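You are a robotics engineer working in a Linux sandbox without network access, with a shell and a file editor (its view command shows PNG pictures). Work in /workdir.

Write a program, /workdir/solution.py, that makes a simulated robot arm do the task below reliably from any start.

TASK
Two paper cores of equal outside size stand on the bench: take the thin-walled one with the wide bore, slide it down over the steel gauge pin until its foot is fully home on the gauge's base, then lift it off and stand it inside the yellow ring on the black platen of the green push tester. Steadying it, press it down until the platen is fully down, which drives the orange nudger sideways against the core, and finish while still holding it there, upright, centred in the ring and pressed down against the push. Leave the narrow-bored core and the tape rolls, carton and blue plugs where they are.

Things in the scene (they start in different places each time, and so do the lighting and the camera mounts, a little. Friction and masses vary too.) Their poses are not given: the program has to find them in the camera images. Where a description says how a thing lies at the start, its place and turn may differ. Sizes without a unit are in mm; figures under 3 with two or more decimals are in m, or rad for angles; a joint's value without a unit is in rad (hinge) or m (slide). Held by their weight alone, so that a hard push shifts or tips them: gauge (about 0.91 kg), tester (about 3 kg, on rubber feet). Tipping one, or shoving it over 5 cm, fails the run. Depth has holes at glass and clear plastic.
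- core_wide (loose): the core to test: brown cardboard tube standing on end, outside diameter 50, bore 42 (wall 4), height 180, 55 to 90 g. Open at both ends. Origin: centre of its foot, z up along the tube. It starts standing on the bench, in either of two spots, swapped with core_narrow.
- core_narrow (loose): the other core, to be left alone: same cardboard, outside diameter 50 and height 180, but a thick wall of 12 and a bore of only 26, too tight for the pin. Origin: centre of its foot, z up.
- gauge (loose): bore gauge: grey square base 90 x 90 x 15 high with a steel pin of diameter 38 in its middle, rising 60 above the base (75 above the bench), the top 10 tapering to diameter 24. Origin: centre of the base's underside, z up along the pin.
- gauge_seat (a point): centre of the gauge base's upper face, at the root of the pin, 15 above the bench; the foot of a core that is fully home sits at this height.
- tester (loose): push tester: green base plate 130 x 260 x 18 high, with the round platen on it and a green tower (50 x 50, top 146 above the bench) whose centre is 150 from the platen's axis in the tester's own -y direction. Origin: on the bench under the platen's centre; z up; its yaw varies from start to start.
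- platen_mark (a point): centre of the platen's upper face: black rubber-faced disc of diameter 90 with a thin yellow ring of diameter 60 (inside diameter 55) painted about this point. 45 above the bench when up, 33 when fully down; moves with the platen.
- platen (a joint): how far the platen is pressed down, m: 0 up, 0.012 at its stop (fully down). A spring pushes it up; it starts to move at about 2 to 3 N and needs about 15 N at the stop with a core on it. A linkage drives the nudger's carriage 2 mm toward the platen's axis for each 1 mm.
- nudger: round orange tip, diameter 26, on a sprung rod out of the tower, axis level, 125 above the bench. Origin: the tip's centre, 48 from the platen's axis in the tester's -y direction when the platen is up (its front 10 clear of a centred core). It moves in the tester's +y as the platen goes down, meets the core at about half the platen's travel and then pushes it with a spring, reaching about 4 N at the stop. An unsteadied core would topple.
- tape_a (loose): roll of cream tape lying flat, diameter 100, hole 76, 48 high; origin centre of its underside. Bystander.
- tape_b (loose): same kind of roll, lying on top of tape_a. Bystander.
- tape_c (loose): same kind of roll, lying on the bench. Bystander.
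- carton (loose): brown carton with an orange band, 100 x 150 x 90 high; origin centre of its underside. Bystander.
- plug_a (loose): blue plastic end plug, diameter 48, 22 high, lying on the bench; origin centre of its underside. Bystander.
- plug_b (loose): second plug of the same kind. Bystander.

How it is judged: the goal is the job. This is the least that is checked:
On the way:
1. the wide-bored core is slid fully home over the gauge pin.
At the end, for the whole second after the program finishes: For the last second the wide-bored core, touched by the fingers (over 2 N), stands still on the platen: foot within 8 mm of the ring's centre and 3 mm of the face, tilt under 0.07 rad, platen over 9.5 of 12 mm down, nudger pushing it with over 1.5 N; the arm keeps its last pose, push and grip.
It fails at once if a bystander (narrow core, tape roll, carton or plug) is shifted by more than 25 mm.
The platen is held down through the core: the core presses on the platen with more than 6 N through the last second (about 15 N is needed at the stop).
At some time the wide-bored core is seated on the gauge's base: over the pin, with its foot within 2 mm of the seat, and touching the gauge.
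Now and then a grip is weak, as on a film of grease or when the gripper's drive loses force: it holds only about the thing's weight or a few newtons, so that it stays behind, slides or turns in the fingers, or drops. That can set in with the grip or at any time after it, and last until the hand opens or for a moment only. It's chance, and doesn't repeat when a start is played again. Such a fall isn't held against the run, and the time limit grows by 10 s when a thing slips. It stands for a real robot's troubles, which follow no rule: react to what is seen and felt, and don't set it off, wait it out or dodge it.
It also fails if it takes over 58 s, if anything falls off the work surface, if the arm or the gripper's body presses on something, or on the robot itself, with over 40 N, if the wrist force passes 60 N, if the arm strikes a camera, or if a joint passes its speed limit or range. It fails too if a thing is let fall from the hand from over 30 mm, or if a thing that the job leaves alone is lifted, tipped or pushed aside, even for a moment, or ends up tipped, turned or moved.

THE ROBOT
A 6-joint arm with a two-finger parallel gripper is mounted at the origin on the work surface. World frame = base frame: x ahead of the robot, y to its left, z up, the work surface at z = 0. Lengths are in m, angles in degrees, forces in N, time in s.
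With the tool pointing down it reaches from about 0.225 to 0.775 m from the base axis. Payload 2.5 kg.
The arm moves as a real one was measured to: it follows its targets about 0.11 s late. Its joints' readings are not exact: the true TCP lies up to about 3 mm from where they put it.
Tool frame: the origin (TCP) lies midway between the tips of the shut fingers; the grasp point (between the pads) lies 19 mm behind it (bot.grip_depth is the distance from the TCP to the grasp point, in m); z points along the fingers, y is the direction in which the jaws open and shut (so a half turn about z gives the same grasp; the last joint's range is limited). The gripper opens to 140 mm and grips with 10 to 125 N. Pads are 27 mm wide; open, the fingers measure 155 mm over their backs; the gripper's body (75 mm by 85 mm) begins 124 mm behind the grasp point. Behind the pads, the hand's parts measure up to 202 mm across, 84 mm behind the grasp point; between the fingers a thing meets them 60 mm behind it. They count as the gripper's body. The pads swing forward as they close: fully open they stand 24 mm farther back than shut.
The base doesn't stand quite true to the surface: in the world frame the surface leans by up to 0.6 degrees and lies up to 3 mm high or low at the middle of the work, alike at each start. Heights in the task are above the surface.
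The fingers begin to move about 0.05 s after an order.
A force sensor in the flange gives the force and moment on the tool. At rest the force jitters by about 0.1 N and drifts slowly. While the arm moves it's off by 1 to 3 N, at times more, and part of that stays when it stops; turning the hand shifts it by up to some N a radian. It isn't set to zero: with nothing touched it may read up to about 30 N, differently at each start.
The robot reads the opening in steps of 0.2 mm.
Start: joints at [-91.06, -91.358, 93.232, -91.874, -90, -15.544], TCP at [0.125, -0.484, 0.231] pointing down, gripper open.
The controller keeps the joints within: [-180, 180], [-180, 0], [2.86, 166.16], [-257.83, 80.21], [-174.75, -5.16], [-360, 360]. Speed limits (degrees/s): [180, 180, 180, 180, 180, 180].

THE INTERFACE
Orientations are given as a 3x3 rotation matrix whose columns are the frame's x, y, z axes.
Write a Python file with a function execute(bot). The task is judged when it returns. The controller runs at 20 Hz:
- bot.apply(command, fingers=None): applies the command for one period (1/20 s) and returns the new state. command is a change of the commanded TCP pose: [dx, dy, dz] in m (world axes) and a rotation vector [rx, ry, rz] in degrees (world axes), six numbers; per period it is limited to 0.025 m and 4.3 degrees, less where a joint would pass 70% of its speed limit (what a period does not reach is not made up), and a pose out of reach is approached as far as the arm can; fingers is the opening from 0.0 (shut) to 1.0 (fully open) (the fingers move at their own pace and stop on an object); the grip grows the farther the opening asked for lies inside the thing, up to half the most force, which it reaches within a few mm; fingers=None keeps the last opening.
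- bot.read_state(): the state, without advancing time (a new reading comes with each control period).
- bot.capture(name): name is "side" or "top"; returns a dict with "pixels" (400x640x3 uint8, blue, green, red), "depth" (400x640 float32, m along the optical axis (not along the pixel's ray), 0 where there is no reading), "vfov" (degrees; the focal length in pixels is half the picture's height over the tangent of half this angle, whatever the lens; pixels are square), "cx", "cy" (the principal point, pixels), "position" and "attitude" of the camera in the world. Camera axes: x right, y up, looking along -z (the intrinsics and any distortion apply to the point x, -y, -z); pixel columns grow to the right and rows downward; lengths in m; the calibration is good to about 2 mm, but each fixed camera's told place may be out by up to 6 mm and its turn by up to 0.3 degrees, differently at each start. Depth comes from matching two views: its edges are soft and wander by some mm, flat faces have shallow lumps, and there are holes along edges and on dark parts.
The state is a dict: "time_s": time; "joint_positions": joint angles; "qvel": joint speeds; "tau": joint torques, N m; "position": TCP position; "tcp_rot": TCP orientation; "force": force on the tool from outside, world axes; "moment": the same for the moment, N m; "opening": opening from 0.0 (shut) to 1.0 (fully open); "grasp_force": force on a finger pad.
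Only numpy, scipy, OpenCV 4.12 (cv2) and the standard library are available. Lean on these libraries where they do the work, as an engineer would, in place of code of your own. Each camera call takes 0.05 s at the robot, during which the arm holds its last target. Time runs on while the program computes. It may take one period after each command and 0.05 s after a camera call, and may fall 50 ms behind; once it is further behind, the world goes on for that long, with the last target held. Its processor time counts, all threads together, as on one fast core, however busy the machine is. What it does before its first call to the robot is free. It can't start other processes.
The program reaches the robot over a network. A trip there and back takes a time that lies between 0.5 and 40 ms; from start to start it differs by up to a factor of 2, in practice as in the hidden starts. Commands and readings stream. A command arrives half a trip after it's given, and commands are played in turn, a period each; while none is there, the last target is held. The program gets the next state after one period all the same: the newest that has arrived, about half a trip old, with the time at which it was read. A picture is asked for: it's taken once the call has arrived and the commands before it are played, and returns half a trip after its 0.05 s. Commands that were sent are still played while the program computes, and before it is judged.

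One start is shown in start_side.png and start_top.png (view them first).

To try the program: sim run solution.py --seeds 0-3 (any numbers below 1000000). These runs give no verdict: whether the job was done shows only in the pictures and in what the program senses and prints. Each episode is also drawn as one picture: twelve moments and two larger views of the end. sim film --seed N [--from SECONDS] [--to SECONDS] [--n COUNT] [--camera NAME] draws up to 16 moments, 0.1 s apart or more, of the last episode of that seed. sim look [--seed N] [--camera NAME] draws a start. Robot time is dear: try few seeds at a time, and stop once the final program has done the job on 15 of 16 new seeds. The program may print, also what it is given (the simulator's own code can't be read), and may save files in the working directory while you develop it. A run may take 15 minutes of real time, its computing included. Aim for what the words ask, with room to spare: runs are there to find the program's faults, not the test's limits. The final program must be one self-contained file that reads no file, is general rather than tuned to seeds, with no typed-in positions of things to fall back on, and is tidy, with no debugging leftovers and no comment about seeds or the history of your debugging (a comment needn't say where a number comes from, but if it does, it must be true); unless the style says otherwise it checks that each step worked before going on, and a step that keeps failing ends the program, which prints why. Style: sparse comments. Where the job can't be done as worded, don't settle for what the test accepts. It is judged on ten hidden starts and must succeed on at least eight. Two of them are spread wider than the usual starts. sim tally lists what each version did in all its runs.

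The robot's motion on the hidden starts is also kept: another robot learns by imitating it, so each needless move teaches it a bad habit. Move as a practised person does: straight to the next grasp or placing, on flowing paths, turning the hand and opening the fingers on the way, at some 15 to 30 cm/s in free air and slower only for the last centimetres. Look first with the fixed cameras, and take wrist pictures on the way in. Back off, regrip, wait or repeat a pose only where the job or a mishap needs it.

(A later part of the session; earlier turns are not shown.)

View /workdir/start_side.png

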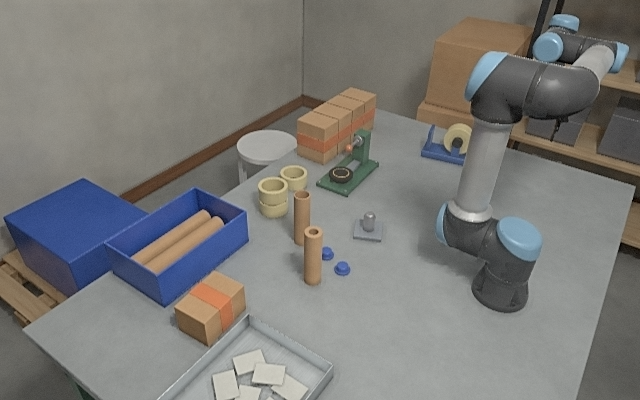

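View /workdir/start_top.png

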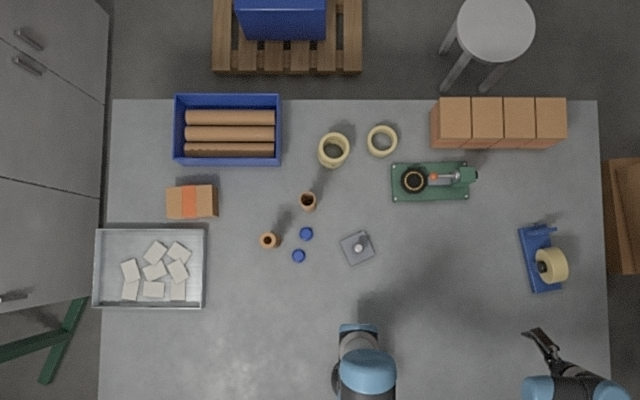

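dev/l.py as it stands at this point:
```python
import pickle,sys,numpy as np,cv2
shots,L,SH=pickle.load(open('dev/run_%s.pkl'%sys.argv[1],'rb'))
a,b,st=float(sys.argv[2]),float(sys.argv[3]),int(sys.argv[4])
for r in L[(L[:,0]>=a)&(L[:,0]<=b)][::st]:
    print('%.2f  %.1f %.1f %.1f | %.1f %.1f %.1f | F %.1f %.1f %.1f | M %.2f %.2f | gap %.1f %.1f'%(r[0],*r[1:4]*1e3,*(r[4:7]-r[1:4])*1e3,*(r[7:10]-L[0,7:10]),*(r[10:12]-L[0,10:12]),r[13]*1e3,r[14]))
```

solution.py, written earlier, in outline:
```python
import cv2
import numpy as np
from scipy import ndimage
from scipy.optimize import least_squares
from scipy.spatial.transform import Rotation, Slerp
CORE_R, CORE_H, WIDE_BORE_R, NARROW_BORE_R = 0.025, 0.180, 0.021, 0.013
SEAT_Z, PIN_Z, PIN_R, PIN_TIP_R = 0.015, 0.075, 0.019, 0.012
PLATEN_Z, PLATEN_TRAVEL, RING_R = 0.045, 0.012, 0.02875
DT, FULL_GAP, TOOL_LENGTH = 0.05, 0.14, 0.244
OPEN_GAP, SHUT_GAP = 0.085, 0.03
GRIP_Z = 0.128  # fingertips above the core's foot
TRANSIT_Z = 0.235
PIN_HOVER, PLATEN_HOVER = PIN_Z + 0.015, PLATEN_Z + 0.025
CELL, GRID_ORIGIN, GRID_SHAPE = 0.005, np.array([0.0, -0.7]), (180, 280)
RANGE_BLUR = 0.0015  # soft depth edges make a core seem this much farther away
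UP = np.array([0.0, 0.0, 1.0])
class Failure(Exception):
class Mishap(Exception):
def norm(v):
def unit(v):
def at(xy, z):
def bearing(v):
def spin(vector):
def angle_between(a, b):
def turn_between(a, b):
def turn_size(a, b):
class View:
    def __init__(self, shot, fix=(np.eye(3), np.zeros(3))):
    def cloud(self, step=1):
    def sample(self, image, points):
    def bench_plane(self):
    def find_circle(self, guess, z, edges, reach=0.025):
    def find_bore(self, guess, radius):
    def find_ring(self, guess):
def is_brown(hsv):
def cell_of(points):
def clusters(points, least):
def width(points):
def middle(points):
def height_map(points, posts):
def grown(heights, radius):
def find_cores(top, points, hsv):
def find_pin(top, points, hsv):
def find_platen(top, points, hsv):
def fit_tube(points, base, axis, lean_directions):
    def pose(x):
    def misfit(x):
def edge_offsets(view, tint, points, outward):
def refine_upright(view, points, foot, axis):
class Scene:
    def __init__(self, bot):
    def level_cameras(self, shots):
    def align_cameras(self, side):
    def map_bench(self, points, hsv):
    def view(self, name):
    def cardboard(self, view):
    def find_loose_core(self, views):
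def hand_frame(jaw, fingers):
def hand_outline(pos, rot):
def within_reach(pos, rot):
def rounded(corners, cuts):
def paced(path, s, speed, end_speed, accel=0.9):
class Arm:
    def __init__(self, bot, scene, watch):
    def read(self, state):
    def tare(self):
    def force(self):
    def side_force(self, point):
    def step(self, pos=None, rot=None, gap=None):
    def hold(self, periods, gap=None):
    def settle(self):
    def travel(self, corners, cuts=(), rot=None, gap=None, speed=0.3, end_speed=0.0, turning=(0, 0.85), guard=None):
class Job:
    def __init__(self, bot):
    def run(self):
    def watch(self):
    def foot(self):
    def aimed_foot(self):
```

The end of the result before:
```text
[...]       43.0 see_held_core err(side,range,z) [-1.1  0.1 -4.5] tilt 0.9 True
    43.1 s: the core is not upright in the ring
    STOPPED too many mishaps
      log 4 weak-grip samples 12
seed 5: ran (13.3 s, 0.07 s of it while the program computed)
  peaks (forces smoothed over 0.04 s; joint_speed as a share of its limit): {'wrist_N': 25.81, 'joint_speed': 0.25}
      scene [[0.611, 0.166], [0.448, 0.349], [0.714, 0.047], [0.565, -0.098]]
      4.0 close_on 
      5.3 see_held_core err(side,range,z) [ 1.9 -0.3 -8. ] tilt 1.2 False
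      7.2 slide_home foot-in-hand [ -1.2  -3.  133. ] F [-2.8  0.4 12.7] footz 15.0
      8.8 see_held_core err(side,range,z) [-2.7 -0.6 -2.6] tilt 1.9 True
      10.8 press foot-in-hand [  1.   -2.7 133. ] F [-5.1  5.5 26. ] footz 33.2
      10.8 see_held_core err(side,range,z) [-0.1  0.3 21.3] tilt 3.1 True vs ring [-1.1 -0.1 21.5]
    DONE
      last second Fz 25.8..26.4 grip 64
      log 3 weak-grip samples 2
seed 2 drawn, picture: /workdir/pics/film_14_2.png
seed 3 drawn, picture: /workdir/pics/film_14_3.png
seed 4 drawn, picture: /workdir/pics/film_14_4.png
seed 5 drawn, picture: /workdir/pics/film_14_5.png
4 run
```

```bash
cd /workdir; cat > dev/t6.py <<'E'
import pickle,sys,numpy as np
sys.path.insert(0,'.')
from solution import *
class B:
    def __init__(s,d): s.d=d
    def capture(s,n): return s.d[n]
def load(i):
    _,L,S=pickle.load(open('dev/run_%d.pkl'%i,'rb')); return Scene(B({n:c for t,n,c in S[:2]})),L,S
if __name__=='__main__':
  cols=[]
  for i,k in((5,2),(5,3),(5,4),(4,3),(4,4),(3,2),(3,3),(3,4)):
    sc,L,S=load(i); t,n,c=S[k]; v=View(c,sc.fix['side']); r=L[np.argmin(abs(L[:,0]-t))]; foot=r[4:7]-[0,0,.128]
    w=unit(at(v.pos-foot,0)); l=np.cross(UP,w); a,b=np.mgrid[.2:-.06:520j,-.06:.06:240j]
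    P=foot+a[...,None]*UP+b[...,None]*l
    im=v.sample(v.pixels,P); tint=v.pixels[...,2].astype('f4')-v.pixels[...,1]
    im2=cv2.applyColorMap(np.clip(v.sample(tint,P)*4+60,0,255).astype('u1'),cv2.COLORMAP_TURBO)
    for I in(im,im2):
      I[::8,70]=255;I[::8,170]=255
    for p in sc.cardboard(v):
        q=p-foot
        if norm(q[:2])<.075: cv2.circle(im2,(int(120+q@l*2000),int(400-q[2]*2000)),1,(0,0,0),-1)
    cols.append(np.vstack([im,im2]))
  cv2.imwrite('dev/side.png',np.hstack(cols))
E
python3 dev/t6.py; python3 dev/l.py 3 3.7 7.3 1 | cut -c1-110
```

View /workdir/dev/side.png

```text
3.71  610.8 166.0 128.0 | -0.3 -0.0 1.4 | F -1.2 -6.3 -0.2 | M -0.33 -0.07 | gap 85.0 0.0
3.76  610.8 166.0 128.0 | -0.2 -0.0 0.5 | F -2.1 -6.7 -0.3 | M -0.36 -0.05 | gap 79.0 0.0
3.81  610.8 166.0 128.0 | -0.1 0.0 0.2 | F -2.0 -6.7 0.0 | M -0.37 -0.06 | gap 66.9 0.0
3.86  610.8 166.0 128.0 | -0.0 -0.0 0.0 | F -0.2 -10.4 0.7 | M -0.95 -0.35 | gap 54.3 0.1
3.91  610.8 166.0 128.0 | 0.1 0.0 0.3 | F -2.4 -5.9 3.8 | M -0.07 0.32 | gap 48.8 61.2
3.96  610.8 166.0 128.0 | 0.1 0.1 0.3 | F -2.9 -6.5 3.7 | M -0.18 0.35 | gap 48.8 61.2
4.01  610.8 166.0 129.5 | 0.1 0.1 -1.2 | F -2.6 -6.7 3.6 | M -0.17 0.33 | gap 48.8 61.2
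4.06  610.8 166.0 132.3 | -0.1 0.1 -3.8 | F -1.8 -6.6 -0.6 | M -0.35 -0.07 | gap 48.8 61.6
4.11  610.8 166.0 137.6 | -0.2 -0.0 -8.2 | F -1.9 -6.6 -1.0 | M -0.36 -0.06 | gap 48.8 61.6
4.16  610.8 166.0 145.0 | -0.3 -0.0 -13.2 | F -1.9 -6.5 -2.5 | M -0.35 -0.08 | gap 48.8 61.6
4.21  610.8 166.0 154.5 | -0.3 -0.0 -18.3 | F -1.0 -6.6 -1.9 | M -0.36 -0.11 | gap 48.8 61.6
4.26  610.8 166.0 166.2 | -0.3 -0.0 -23.5 | F -1.2 -5.0 -1.6 | M -0.30 -0.08 | gap 48.8 61.6
4.31  611.0 165.7 179.6 | -0.5 0.3 -28.3 | F -2.0 -6.4 -1.4 | M -0.34 -0.09 | gap 48.8 61.6
4.36  612.0 164.6 193.1 | -1.3 1.3 -31.1 | F -1.5 -5.8 -1.0 | M -0.30 -0.02 | gap 48.8 61.6
4.41  614.1 162.2 206.3 | -2.9 3.4 -32.0 | F -1.1 -5.3 -0.7 | M -0.28 -0.06 | gap 48.8 61.6
4.46  617.6 158.2 218.2 | -5.4 6.4 -30.9 | F -2.0 -3.9 -0.2 | M -0.20 0.01 | gap 48.8 61.6
4.51  622.3 152.7 227.3 | -8.1 9.8 -27.0 | F -3.0 -5.2 -0.4 | M -0.23 0.01 | gap 48.8 61.6
4.56  628.0 146.1 233.5 | -10.8 13.1 -21.2 | F -2.4 -5.5 0.3 | M -0.24 0.02 | gap 48.8 61.6
4.61  635.1 137.9 237.1 | -13.7 16.5 -14.9 | F -2.1 -4.9 -0.1 | M -0.22 0.03 | gap 48.8 61.6
4.66  643.6 128.1 238.0 | -16.8 20.2 -8.3 | F -1.4 -5.3 0.4 | M -0.22 -0.01 | gap 48.8 61.6
4.71  652.5 117.8 238.0 | -19.2 23.0 -3.6 | F -2.7 -4.9 0.9 | M -0.20 0.06 | gap 48.8 61.6
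4.76  661.4 107.6 238.0 | -20.4 24.4 -1.2 | F -2.1 -4.8 0.2 | M -0.26 -0.01 | gap 48.8 61.6
4.81  670.3 97.3 238.0 | -21.0 24.9 -0.3 | F -2.7 -5.6 -0.6 | M -0.28 -0.01 | gap 48.8 61.6
4.86  679.2 87.0 238.0 | -21.3 25.1 -0.0 | F -2.5 -5.3 0.0 | M -0.32 -0.04 | gap 48.8 61.6
4.91  688.1 76.7 238.0 | -21.4 25.2 0.1 | F -2.4 -5.2 -1.5 | M -0.30 -0.04 | gap 48.8 61.6
4.96  696.6 66.9 237.8 | -21.1 24.8 0.2 | F -2.2 -5.1 -0.9 | M -0.28 -0.08 | gap 48.8 61.6
5.01  703.7 58.8 236.1 | -19.3 22.7 2.0 | F -1.6 -5.5 -0.4 | M -0.29 -0.11 | gap 48.8 61.6
5.06  708.9 52.7 232.4 | -16.2 19.0 5.2 | F -1.0 -5.9 0.3 | M -0.40 -0.17 | gap 48.8 61.6
5.11  712.0 49.1 227.2 | -12.0 14.1 8.9 | F 0.4 -7.8 1.5 | M -0.47 -0.10 | gap 48.8 62.2
5.16  713.2 47.7 222.2 | -7.4 8.7 10.7 | F -0.0 -7.5 1.1 | M -0.51 -0.18 | gap 48.8 60.1
5.21  713.5 47.5 219.5 | -3.8 4.3 9.2 | F -0.9 -7.6 0.7 | M -0.50 -0.18 | gap 50.1 14.6
5.26  713.5 47.4 218.0 | -1.8 1.8 6.2 | F -0.3 -6.9 -1.0 | M -0.44 -0.19 | gap 50.6 5.7
5.31  713.5 47.4 218.0 | -0.9 0.6 2.9 | F -0.4 -7.1 -2.3 | M -0.41 -0.15 | gap 48.0 61.9
5.42  713.6 47.5 217.0 | -0.3 -0.0 1.0 | F -1.6 -6.4 -1.1 | M -0.34 -0.12 | gap 48.0 61.9
5.47  713.7 47.6 214.6 | -0.3 -0.2 3.1 | F -1.3 -6.5 -1.1 | M -0.37 -0.11 | gap 48.0 61.9
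5.53  714.0 47.9 210.6 | -0.4 -0.4 6.3 | F -1.4 -6.6 -0.3 | M -0.37 -0.09 | gap 48.0 61.9
5.58  714.2 48.1 207.0 | -0.4 -0.4 7.9 | F -1.0 -6.7 -0.1 | M -0.38 -0.10 | gap 48.0 61.9
5.62  714.3 48.2 205.0 | -0.3 -0.4 6.9 | F -1.8 -6.7 -0.8 | M -0.37 -0.07 | gap 48.0 61.9
5.67  714.3 48.2 203.8 | -0.3 -0.2 4.9 | F -1.5 -6.9 -1.6 | M -0.36 -0.10 | gap 48.0 61.9
5.72  714.3 48.2 202.5 | -0.2 -0.1 3.7 | F -1.0 -5.8 -0.7 | M -0.32 -0.09 | gap 48.0 61.9
5.78  714.3 48.2 201.3 | -0.2 -0.0 3.1 | F -1.3 -6.1 -0.3 | M -0.33 -0.07 | gap 48.0 61.9
5.83  714.3 48.2 200.0 | -0.1 0.0 3.0 | F -1.8 -6.6 0.2 | M -0.35 -0.05 | gap 48.0 61.9
5.88  714.3 48.2 198.8 | -0.1 0.0 2.9 | F -2.1 -6.5 0.0 | M -0.32 -0.04 | gap 48.0 61.9
5.92  714.3 48.2 197.6 | -0.0 -0.0 2.9 | F -1.6 -6.4 -0.2 | M -0.44 -0.15 | gap 48.0 61.9
5.97  714.3 48.2 196.4 | 0.1 -0.1 3.0 | F -0.3 -7.0 1.3 | M -0.84 -0.47 | gap 48.0 62.0
6.03  714.5 47.9 195.8 | -0.0 -0.0 2.5 | F -0.7 -7.6 2.6 | M -1.31 -0.66 | gap 48.0 62.2
6.08  714.9 47.2 195.5 | -0.3 0.4 1.8 | F -0.0 -8.1 0.1 | M -1.09 -0.60 | gap 48.0 62.0
6.12  715.3 46.7 195.1 | -0.6 0.9 1.2 | F -0.7 -7.0 -0.5 | M -0.80 -0.49 | gap 48.0 62.0
6.17  715.5 46.4 194.5 | -0.6 0.8 1.2 | F -1.4 -6.9 -0.4 | M -0.50 -0.22 | gap 48.0 62.0
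6.22  715.5 46.4 193.4 | -0.4 0.5 1.8 | F -1.9 -6.5 -0.4 | M -0.33 -0.05 | gap 48.0 62.1
6.28  715.5 46.4 192.2 | -0.2 0.3 2.4 | F -1.7 -6.2 -0.9 | M -0.35 -0.10 | gap 48.0 62.1
6.33  715.5 46.4 190.7 | -0.1 0.1 2.9 | F -2.1 -6.1 -0.2 | M -0.35 -0.06 | gap 48.0 62.1
6.38  715.5 46.4 188.8 | -0.0 0.0 3.7 | F -1.7 -6.2 -0.2 | M -0.34 -0.06 | gap 48.0 62.1
6.42  715.5 46.4 186.4 | -0.1 0.0 4.6 | F -1.6 -5.5 -0.5 | M -0.28 -0.05 | gap 48.0 62.1
6.47  715.5 46.4 183.4 | -0.0 -0.0 5.9 | F -1.3 -5.9 -0.2 | M -0.30 -0.09 | gap 48.0 62.1
6.53  715.5 46.4 180.0 | 0.0 -0.0 7.1 | F -1.2 -6.0 -0.3 | M -0.31 -0.09 | gap 48.0 62.1
6.58  715.5 46.4 176.5 | 0.0 -0.0 7.9 | F -1.5 -6.6 -0.1 | M -0.34 -0.07 | gap 48.0 62.1
6.62  715.5 46.4 173.0 | 0.0 -0.0 8.2 | F -1.1 -6.3 -0.6 | M -0.36 -0.09 | gap 48.0 62.1
6.67  715.5 46.4 169.5 | 0.0 0.0 8.3 | F -0.8 -6.8 0.3 | M -0.35 -0.08 | gap 48.0 62.1
6.72  715.5 46.4 166.0 | -0.0 0.0 8.4 | F -1.9 -7.1 0.3 | M -0.36 -0.06 | gap 48.0 62.1
6.78  715.5 46.4 162.6 | -0.0 -0.0 8.4 | F -2.1 -6.5 -0.3 | M -0.33 -0.06 | gap 48.0 62.1
6.83  715.5 46.4 159.1 | -0.0 0.0 8.3 | F -1.9 -6.4 -0.8 | M -0.34 -0.06 | gap 48.0 62.1
6.88  715.5 46.4 155.7 | -0.0 -0.0 8.3 | F -1.6 -5.7 -0.8 | M -0.33 -0.07 | gap 48.0 62.1
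6.92  715.5 46.4 152.3 | -0.0 0.0 8.2 | F -1.8 -6.1 -0.9 | M -0.33 -0.07 | gap 48.0 62.1
6.97  715.5 46.4 149.9 | -0.0 0.0 7.1 | F -1.9 -5.8 -0.9 | M -0.31 -0.06 | gap 48.0 62.1
7.03  715.5 46.4 148.3 | -0.1 0.0 5.5 | F -1.6 -6.6 -1.3 | M -0.35 -0.06 | gap 48.0 62.1
7.08  715.5 46.4 147.2 | -0.1 0.0 4.0 | F -2.2 -6.4 -0.9 | M -0.34 -0.05 | gap 48.0 62.1
7.12  715.5 46.4 146.4 | -0.1 0.0 2.8 | F -1.8 -6.8 -0.4 | M -0.36 -0.07 | gap 48.0 62.1
7.17  715.5 46.4 145.8 | 0.1 0.0 2.2 | F -4.2 -5.8 11.5 | M 0.05 0.77 | gap 48.0 63.0
7.22  715.5 46.4 147.3 | 0.3 0.2 0.7 | F -5.2 -5.2 16.5 | M 0.24 1.41 | gap 48.0 63.4
7.28  715.5 46.4 150.1 | 0.3 0.2 -2.0 | F -5.0 -5.9 12.4 | M 0.05 1.20 | gap 48.0 63.2
```

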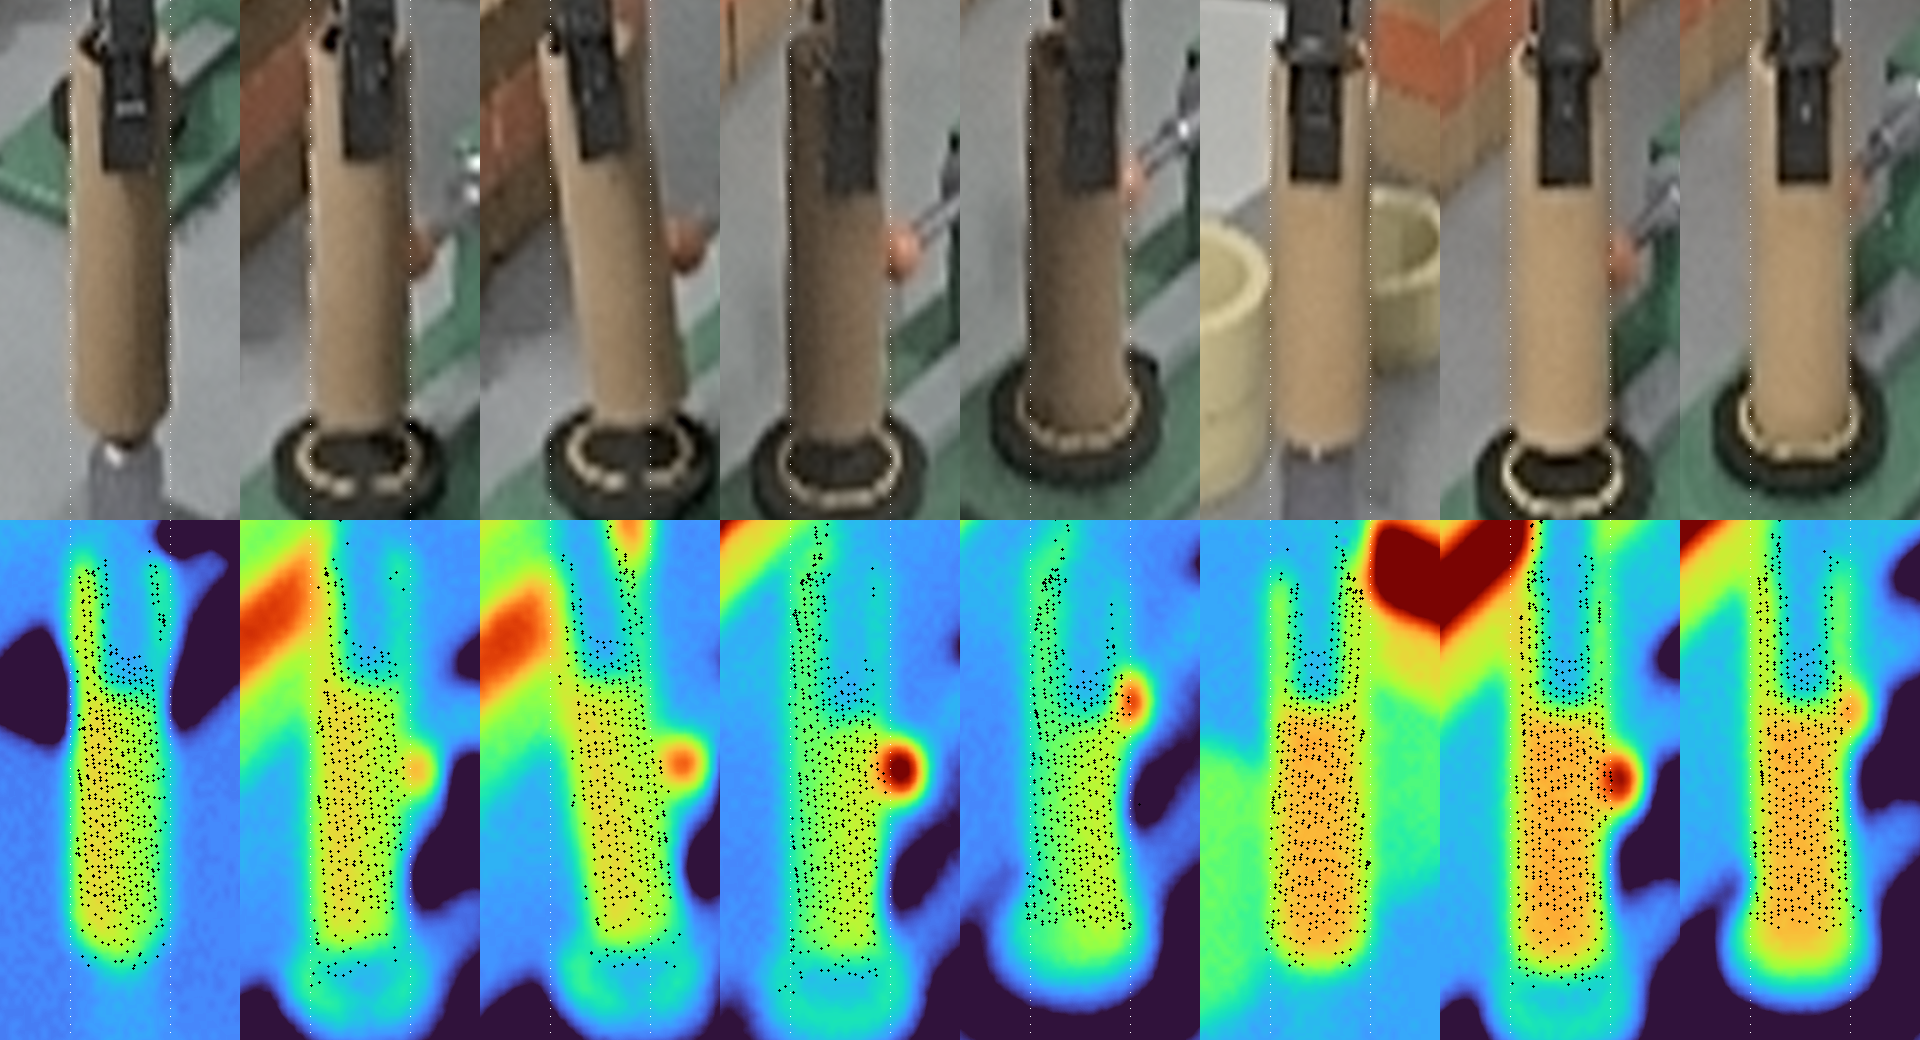

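```bash
cd /workdir; cat > dev/t7.py <<'E'
from t6 import *
np.set_printoptions(precision=1,suppress=True,linewidth=200)
def fk(q):
    T=np.diag([-1.,-1,1,1])
    for t,a,d,al in zip(np.radians(q),[0,-.425,-.3922,0,0,0],[.1625,0,0,.1333,.0997,.0996+.244],np.radians([90,0,0,90,-90,0])):
        c,s,ca,sa=np.cos(t),np.sin(t),np.cos(al),np.sin(al); T=T@np.array([[c,-s*ca,s*sa,a*c],[s,c*ca,-c*sa,a*s],[0,sa,ca,d],[0,0,0,1]])
    return T
def outline(view,foot,axis,sat=.06,hp=True):
    res,slack=.0005,14; radius=round(CORE_R/res)
    side=unit(np.cross(axis,view.pos-foot)); heights=np.linspace(.01,.12,32)[:,None,None]
    across=np.arange(-radius-slack,radius+slack+1)[:,None]*res; leans=np.linspace(-.08,.08,33); scores=[]
    for lean in leans:
        strip=view.sample(view.pixels,foot+heights*axis+(across+lean*(heights-.065))*side)
        prof=np.sqrt(strip.astype('f4')).reshape(8,4,-1,3).mean(1)
        g=ndimage.gaussian_filter1d(prof,1.5,axis=1,order=1)
        if hp: g=g-ndimage.gaussian_filter1d(g,8,axis=1)
        e=np.sqrt(norm(g)).mean(0) if sat is None else (norm(g)/(norm(g)+sat)).mean(0)
        scores.append(e[:2*slack+1]+e[-2*slack-1:])
    scores=np.array(scores); i,j=ndimage.center_of_mass(np.maximum(scores-scores.max()+.2*(scores.max()-scores.mean()),0))
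    lean=np.interp(i,np.arange(len(leans)),leans)
    return foot+((j-slack)*res-.065*lean)*side,unit(axis+lean*side)
R_=[]
for i in (2,3,4,5):
    sc,L,S=load(i)
    for t,n,c in S[2:]:
        r=L[np.argmin(abs(L[:,0]-t))]
        if r[14]<30 or n!='side': continue
        v=View(c,sc.fix['side']); T=fk(r[15:21]); rot=sc.to_world.T@T[:3,:3]; axis=-rot[:,2]; foot=r[4:7]-.128*axis
        w=unit(at(v.pos-foot,0)); l=np.cross(UP,w)
        p=sc.cardboard(v); p=p[(norm(np.cross(p-foot,axis))<.075)&(abs((p-foot)@axis-.05)<.12)&(p[:,2]>.053)]; p=max(clusters(p,100),key=len)
        f0,a0,_=fit_tube(p,foot,axis,[unit(np.cross(rot[:,1],axis))]); fz=f0+a0*((foot-f0)@a0)
        p2=p[(p-foot)@axis<.12]; f1,a1,_=fit_tube(p2,foot,axis,[unit(np.cross(rot[:,1],axis))])
        out=[(fz,a0),(f1,a1)]+[outline(v,fz,a0,s,h) for s,h in((.3,False),(.1,False),(.3,True),(.1,True),(None,True))]
        row=np.array([[(f-foot)@l*1e3,np.degrees((a-axis)@l)] for f,a in out]); R_.append(row)
        print(i,round(t,1),round(foot[2]*1e3),row[:,0],row[:,1])
R_=np.array(R_); print(np.sqrt((R_[:,:,1]**2).mean(0)),abs(R_[:,:,1]).max(0)); print(norm((T[:3,3]-sc.origin)@sc.to_world-r[4:7]))
E
python3 dev/t7.py
```

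```text
2 5.3 93 [-0.6  1.4 -0.7 -0.5 -0.6 -0.3 -1. ] [-0.   0.   0.7  0.6  0.6  0.5  0.7]
2 9.2 74 [ 0.3  1.1 -2.3 -2.3 -2.7 -2.7 -2.6] [ 0.  -0.1  1.   1.   1.3  1.4  1.2]
2 11.1 34 [ 0.4  2.  -1.1 -0.8 -2.1 -2.3 -1.8] [0.1 0.1 2.7 1.7 3.3 3.3 3.2]
2 12.2 34 [ 1.2  2.9 -1.1 -1.1 -2.  -2.2 -1.7] [ 0.1 -0.1  2.7  2.4  3.3  3.4  3.1]
3 5.3 93 [ 0.2  0.8  0.2 -0.5 -0.5 -0.4 -0.6] [-0.1  0.  -0.2 -0.1  0.4  0.3  0.5]
3 8.8 79 [ 1.2  0.9  0.2 -0.1  1.   0.3  1.1] [ 0.   0.  -0.8 -0.3 -2.2 -1.4 -2.3]
3 10.8 38 [-0.1 -0.2 -0.3 -0.3  1.2  1.7  0.8] [0.1 0.1 1.5 1.6 2.7 2.8 1.3]
3 11.9 38 [ 0.3 -0.3 -0.6 -0.7  2.1  2.9  1.7] [0.2 0.1 1.8 2.  3.  2.9 1.8]
4 5.8 94 [-0.4 -1.2 -1.6 -1.6 -1.6 -1.6 -1.5] [ 0.   0.  -0.3 -0.4 -0.2 -0.3 -0.2]
4 9.8 75 [-1.4 -2.1 -0.9 -0.8 -1.2 -1.2 -1.3] [ 0.3  0.3 -0.7 -0.8 -0.3 -0.2 -0.2]
4 11.6 33 [-0.9 -1.5 -0.6 -0.4 -0.7 -0.3 -1.1] [ 0.2  0.2 -0.9 -1.2 -0.7 -1.1 -0.1]
4 13.0 64 [-2.2 -2.7 -1.4 -1.5 -1.3 -1.5 -1.4] [ 0.   0.1 -0.6 -0.7 -0.7 -0.7 -0.4]
4 13.4 72 [-2.6 -2.6 -1.6 -1.4 -2.1 -2.2 -2.1] [ 0.1  0.1 -1.  -1.4 -0.   0.1 -0.1]
4 13.9 75 [-1.5 -1.5 -0.2 -0.1 -0.6 -0.7 -0.5] [-0.1 -0.4 -1.4 -1.4 -1.1 -1.1 -1.1]
4 17.3 33 [1.8 1.8 2.3 2.3 1.9 1.9 1.9] [ 0.  -0.1 -0.8 -0.8 -0.4 -0.4 -0.3]
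4 18.7 64 [1.  0.5 0.9 0.7 1.1 1.4 1.2] [-0.  -0.1 -0.4 -0.4 -0.3 -1.2 -0.3]
4 19.1 71 [-0.8 -0.7  0.7  0.8  0.6  0.6  0.6] [ 0.1  0.  -0.6 -0.8 -0.4 -0.4 -0.4]
4 19.6 74 [ 0.1 -0.3  2.2  2.4  1.7  1.8  1.8] [ 0.  -0.2 -1.2 -1.4 -0.9 -1.  -0.8]
4 24.8 33 [1.2 0.3 2.2 2.1 2.2 2.1 2.2] [ 0.2  0.2 -0.4 -0.4 -0.4 -0.3 -0.3]
4 26.2 64 [2.  1.4 1.5 1.5 1.4 1.2 1.4] [ 0.2  0.1 -0.6 -0.7 -0.5 -0.5 -0.3]
4 26.6 70 [1.3 1.  1.  1.1 0.9 0.9 0.9] [ 0.3  0.2 -1.  -1.1 -0.9 -1.  -0.7]
4 29.9 32 [2.6 2.  2.4 2.5 2.1 2.1 2.2] [ 0.3  0.2 -0.  -0.3  0.4  0.5  0.3]
4 31.4 64 [2.2 1.6 1.7 1.7 1.4 1.2 1.3] [ 0.2  0.1  0.  -0.1  0.4  0.8  0.6]
4 31.9 73 [-0.2  0.2  0.2  0.4  0.   0.  -0. ] [0.5 0.3 0.4 0.2 0.8 0.8 0.8]
4 32.4 75 [1.1 0.5 0.6 0.6 0.7 0.6 0.8] [ 0.1 -0.   0.6  0.6  0.6  0.6  0.7]
4 36.0 33 [0.6 0.4 1.8 1.9 1.8 1.5 1.6] [ 0.1  0.  -0.8 -0.9 -0.5 -0.3 -0.4]
4 37.5 65 [ 0.5 -0.3  0.8  0.8  0.7  0.5  0.7] [ 0.1  0.  -0.6 -0.7 -0.5 -0.5 -0.3]
4 37.8 71 [-0.4 -0.4  0.   0.1 -0.2 -0.1 -0.3] [ 0.2  0.1 -0.4 -0.6  0.  -0.2  0.1]
4 38.3 75 [0.9 0.7 1.2 1.5 0.6 0.7 0.6] [-0.1 -0.2 -0.9 -1.2 -0.3 -0.4 -0.2]
5 5.7 94 [ 0.  -0.9  1.7  2.2  0.4  1.6  0.1] [ 0.3  0.3 -0.9 -1.2 -0.1 -0.8  0. ]
5 10.0 73 [ 1.1  1.3 -0.2 -0.2 -0.2 -0.3  0.2] [-0.2 -0.4  0.   0.   0.   0.1 -0.3]
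5 10.7 72 [1.5 1.9 0.5 0.7 0.4 0.4 0.3] [-0.1 -0.2  0.1 -0.   0.2  0.2  0.3]
5 11.4 72 [ 1.2  1.  -0.6 -0.7 -0.5 -0.7 -0.4] [-0.1 -0.2  0.2  0.4  0.2  0.3  0.1]
5 16.9 32 [9.4 9.5 7.1 6.9 7.  6.6 7.2] [0.  0.  1.4 1.6 1.4 1.6 1.3]
5 18.3 63 [8.8 8.4 6.  6.1 5.6 5.4 5.6] [0.  0.  1.9 1.8 2.1 2.2 2.1]
5 18.7 72 [9.  8.9 5.7 5.7 5.5 5.1 5.6] [0.  0.  1.1 1.2 1.2 1.6 1.1]
5 23.4 33 [1.3 1.6 0.5 0.1 0.6 0.5 0.6] [ 0.   0.  -0.5 -0.2 -0.3 -0.2 -0.3]
5 24.9 64 [ 2.2  2.  -0.6 -0.7 -0.6 -0.7 -0.6] [0.  0.  0.3 0.3 0.2 0.3 0.2]
5 25.4 75 [ 0.5  0.4  0.3  0.5 -0.2 -0.4 -0.2] [ 0.   0.   0.  -0.1  0.3  0.4  0.3]
5 26.1 75 [-0.5 -0.5 -0.9 -1.  -0.9 -1.1 -0.9] [-0.  -0.   0.4  0.5  0.3  0.5  0.3]
5 29.7 33 [1.3 2.2 0.7 0.3 0.9 0.7 0.9] [-0.  -0.   0.5  0.8 -0.   0.2  0. ]
5 31.2 65 [ 1.1  1.3  0.1  0.1 -0.2 -0.3  0.1] [ 0.  -0.   0.3  0.4  0.5  0.7  0.2]
5 31.7 75 [ 1.1  1.1 -0.   0.2 -0.4 -0.6 -0.4] [ 0.  -0.   0.9  0.8  1.   1.1  1. ]
5 32.4 74 [ 1.2  1.4 -0.6 -0.6 -0.7 -0.9 -0.7] [-0.   0.   0.8  0.9  0.9  1.   0.8]
5 33.0 75 [ 2.4  2.9 -0.1  0.1 -0.1  0.  -0.1] [ 0.  -0.   0.8  0.7  0.8  0.7  0.8]
5 37.0 33 [-0.1  0.1 -0.4 -0.4 -0.3 -0.3 -0.3] [-0.  -0.  -0.4 -0.4 -0.3 -0.3 -0.3]
5 38.5 65 [-0.7 -1.1 -1.7 -1.7 -1.6 -1.7 -1.6] [-0.  -0.   0.5  0.6  0.4  0.5  0.4]
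5 39.1 76 [ 1.1  0.6 -0.7 -0.6 -1.  -1.3 -1. ] [-0.   0.   0.4  0.3  0.5  0.7  0.5]
5 39.8 75 [ 1.3  0.5 -1.8 -2.  -1.5 -2.  -1. ] [-0.  -0.   0.3  0.5  0.   0.4 -0.4]
5 40.5 77 [ 1.2  1.4 -0.7 -0.3 -0.8 -0.7 -0.9] [-0.   0.   0.1 -0.1  0.1  0.1  0.2]
5 44.4 33 [-1.9 -2.2 -0.9 -0.6 -1.4 -1.3 -1.7] [-0.  -0.  -0.5 -0.5 -0.2 -0.2 -0.1]
[0.1 0.1 0.9 0.9 1.1 1.2 1. ] [0.5 0.4 2.7 2.4 3.3 3.4 3.2]
0.0007513241034994169
```

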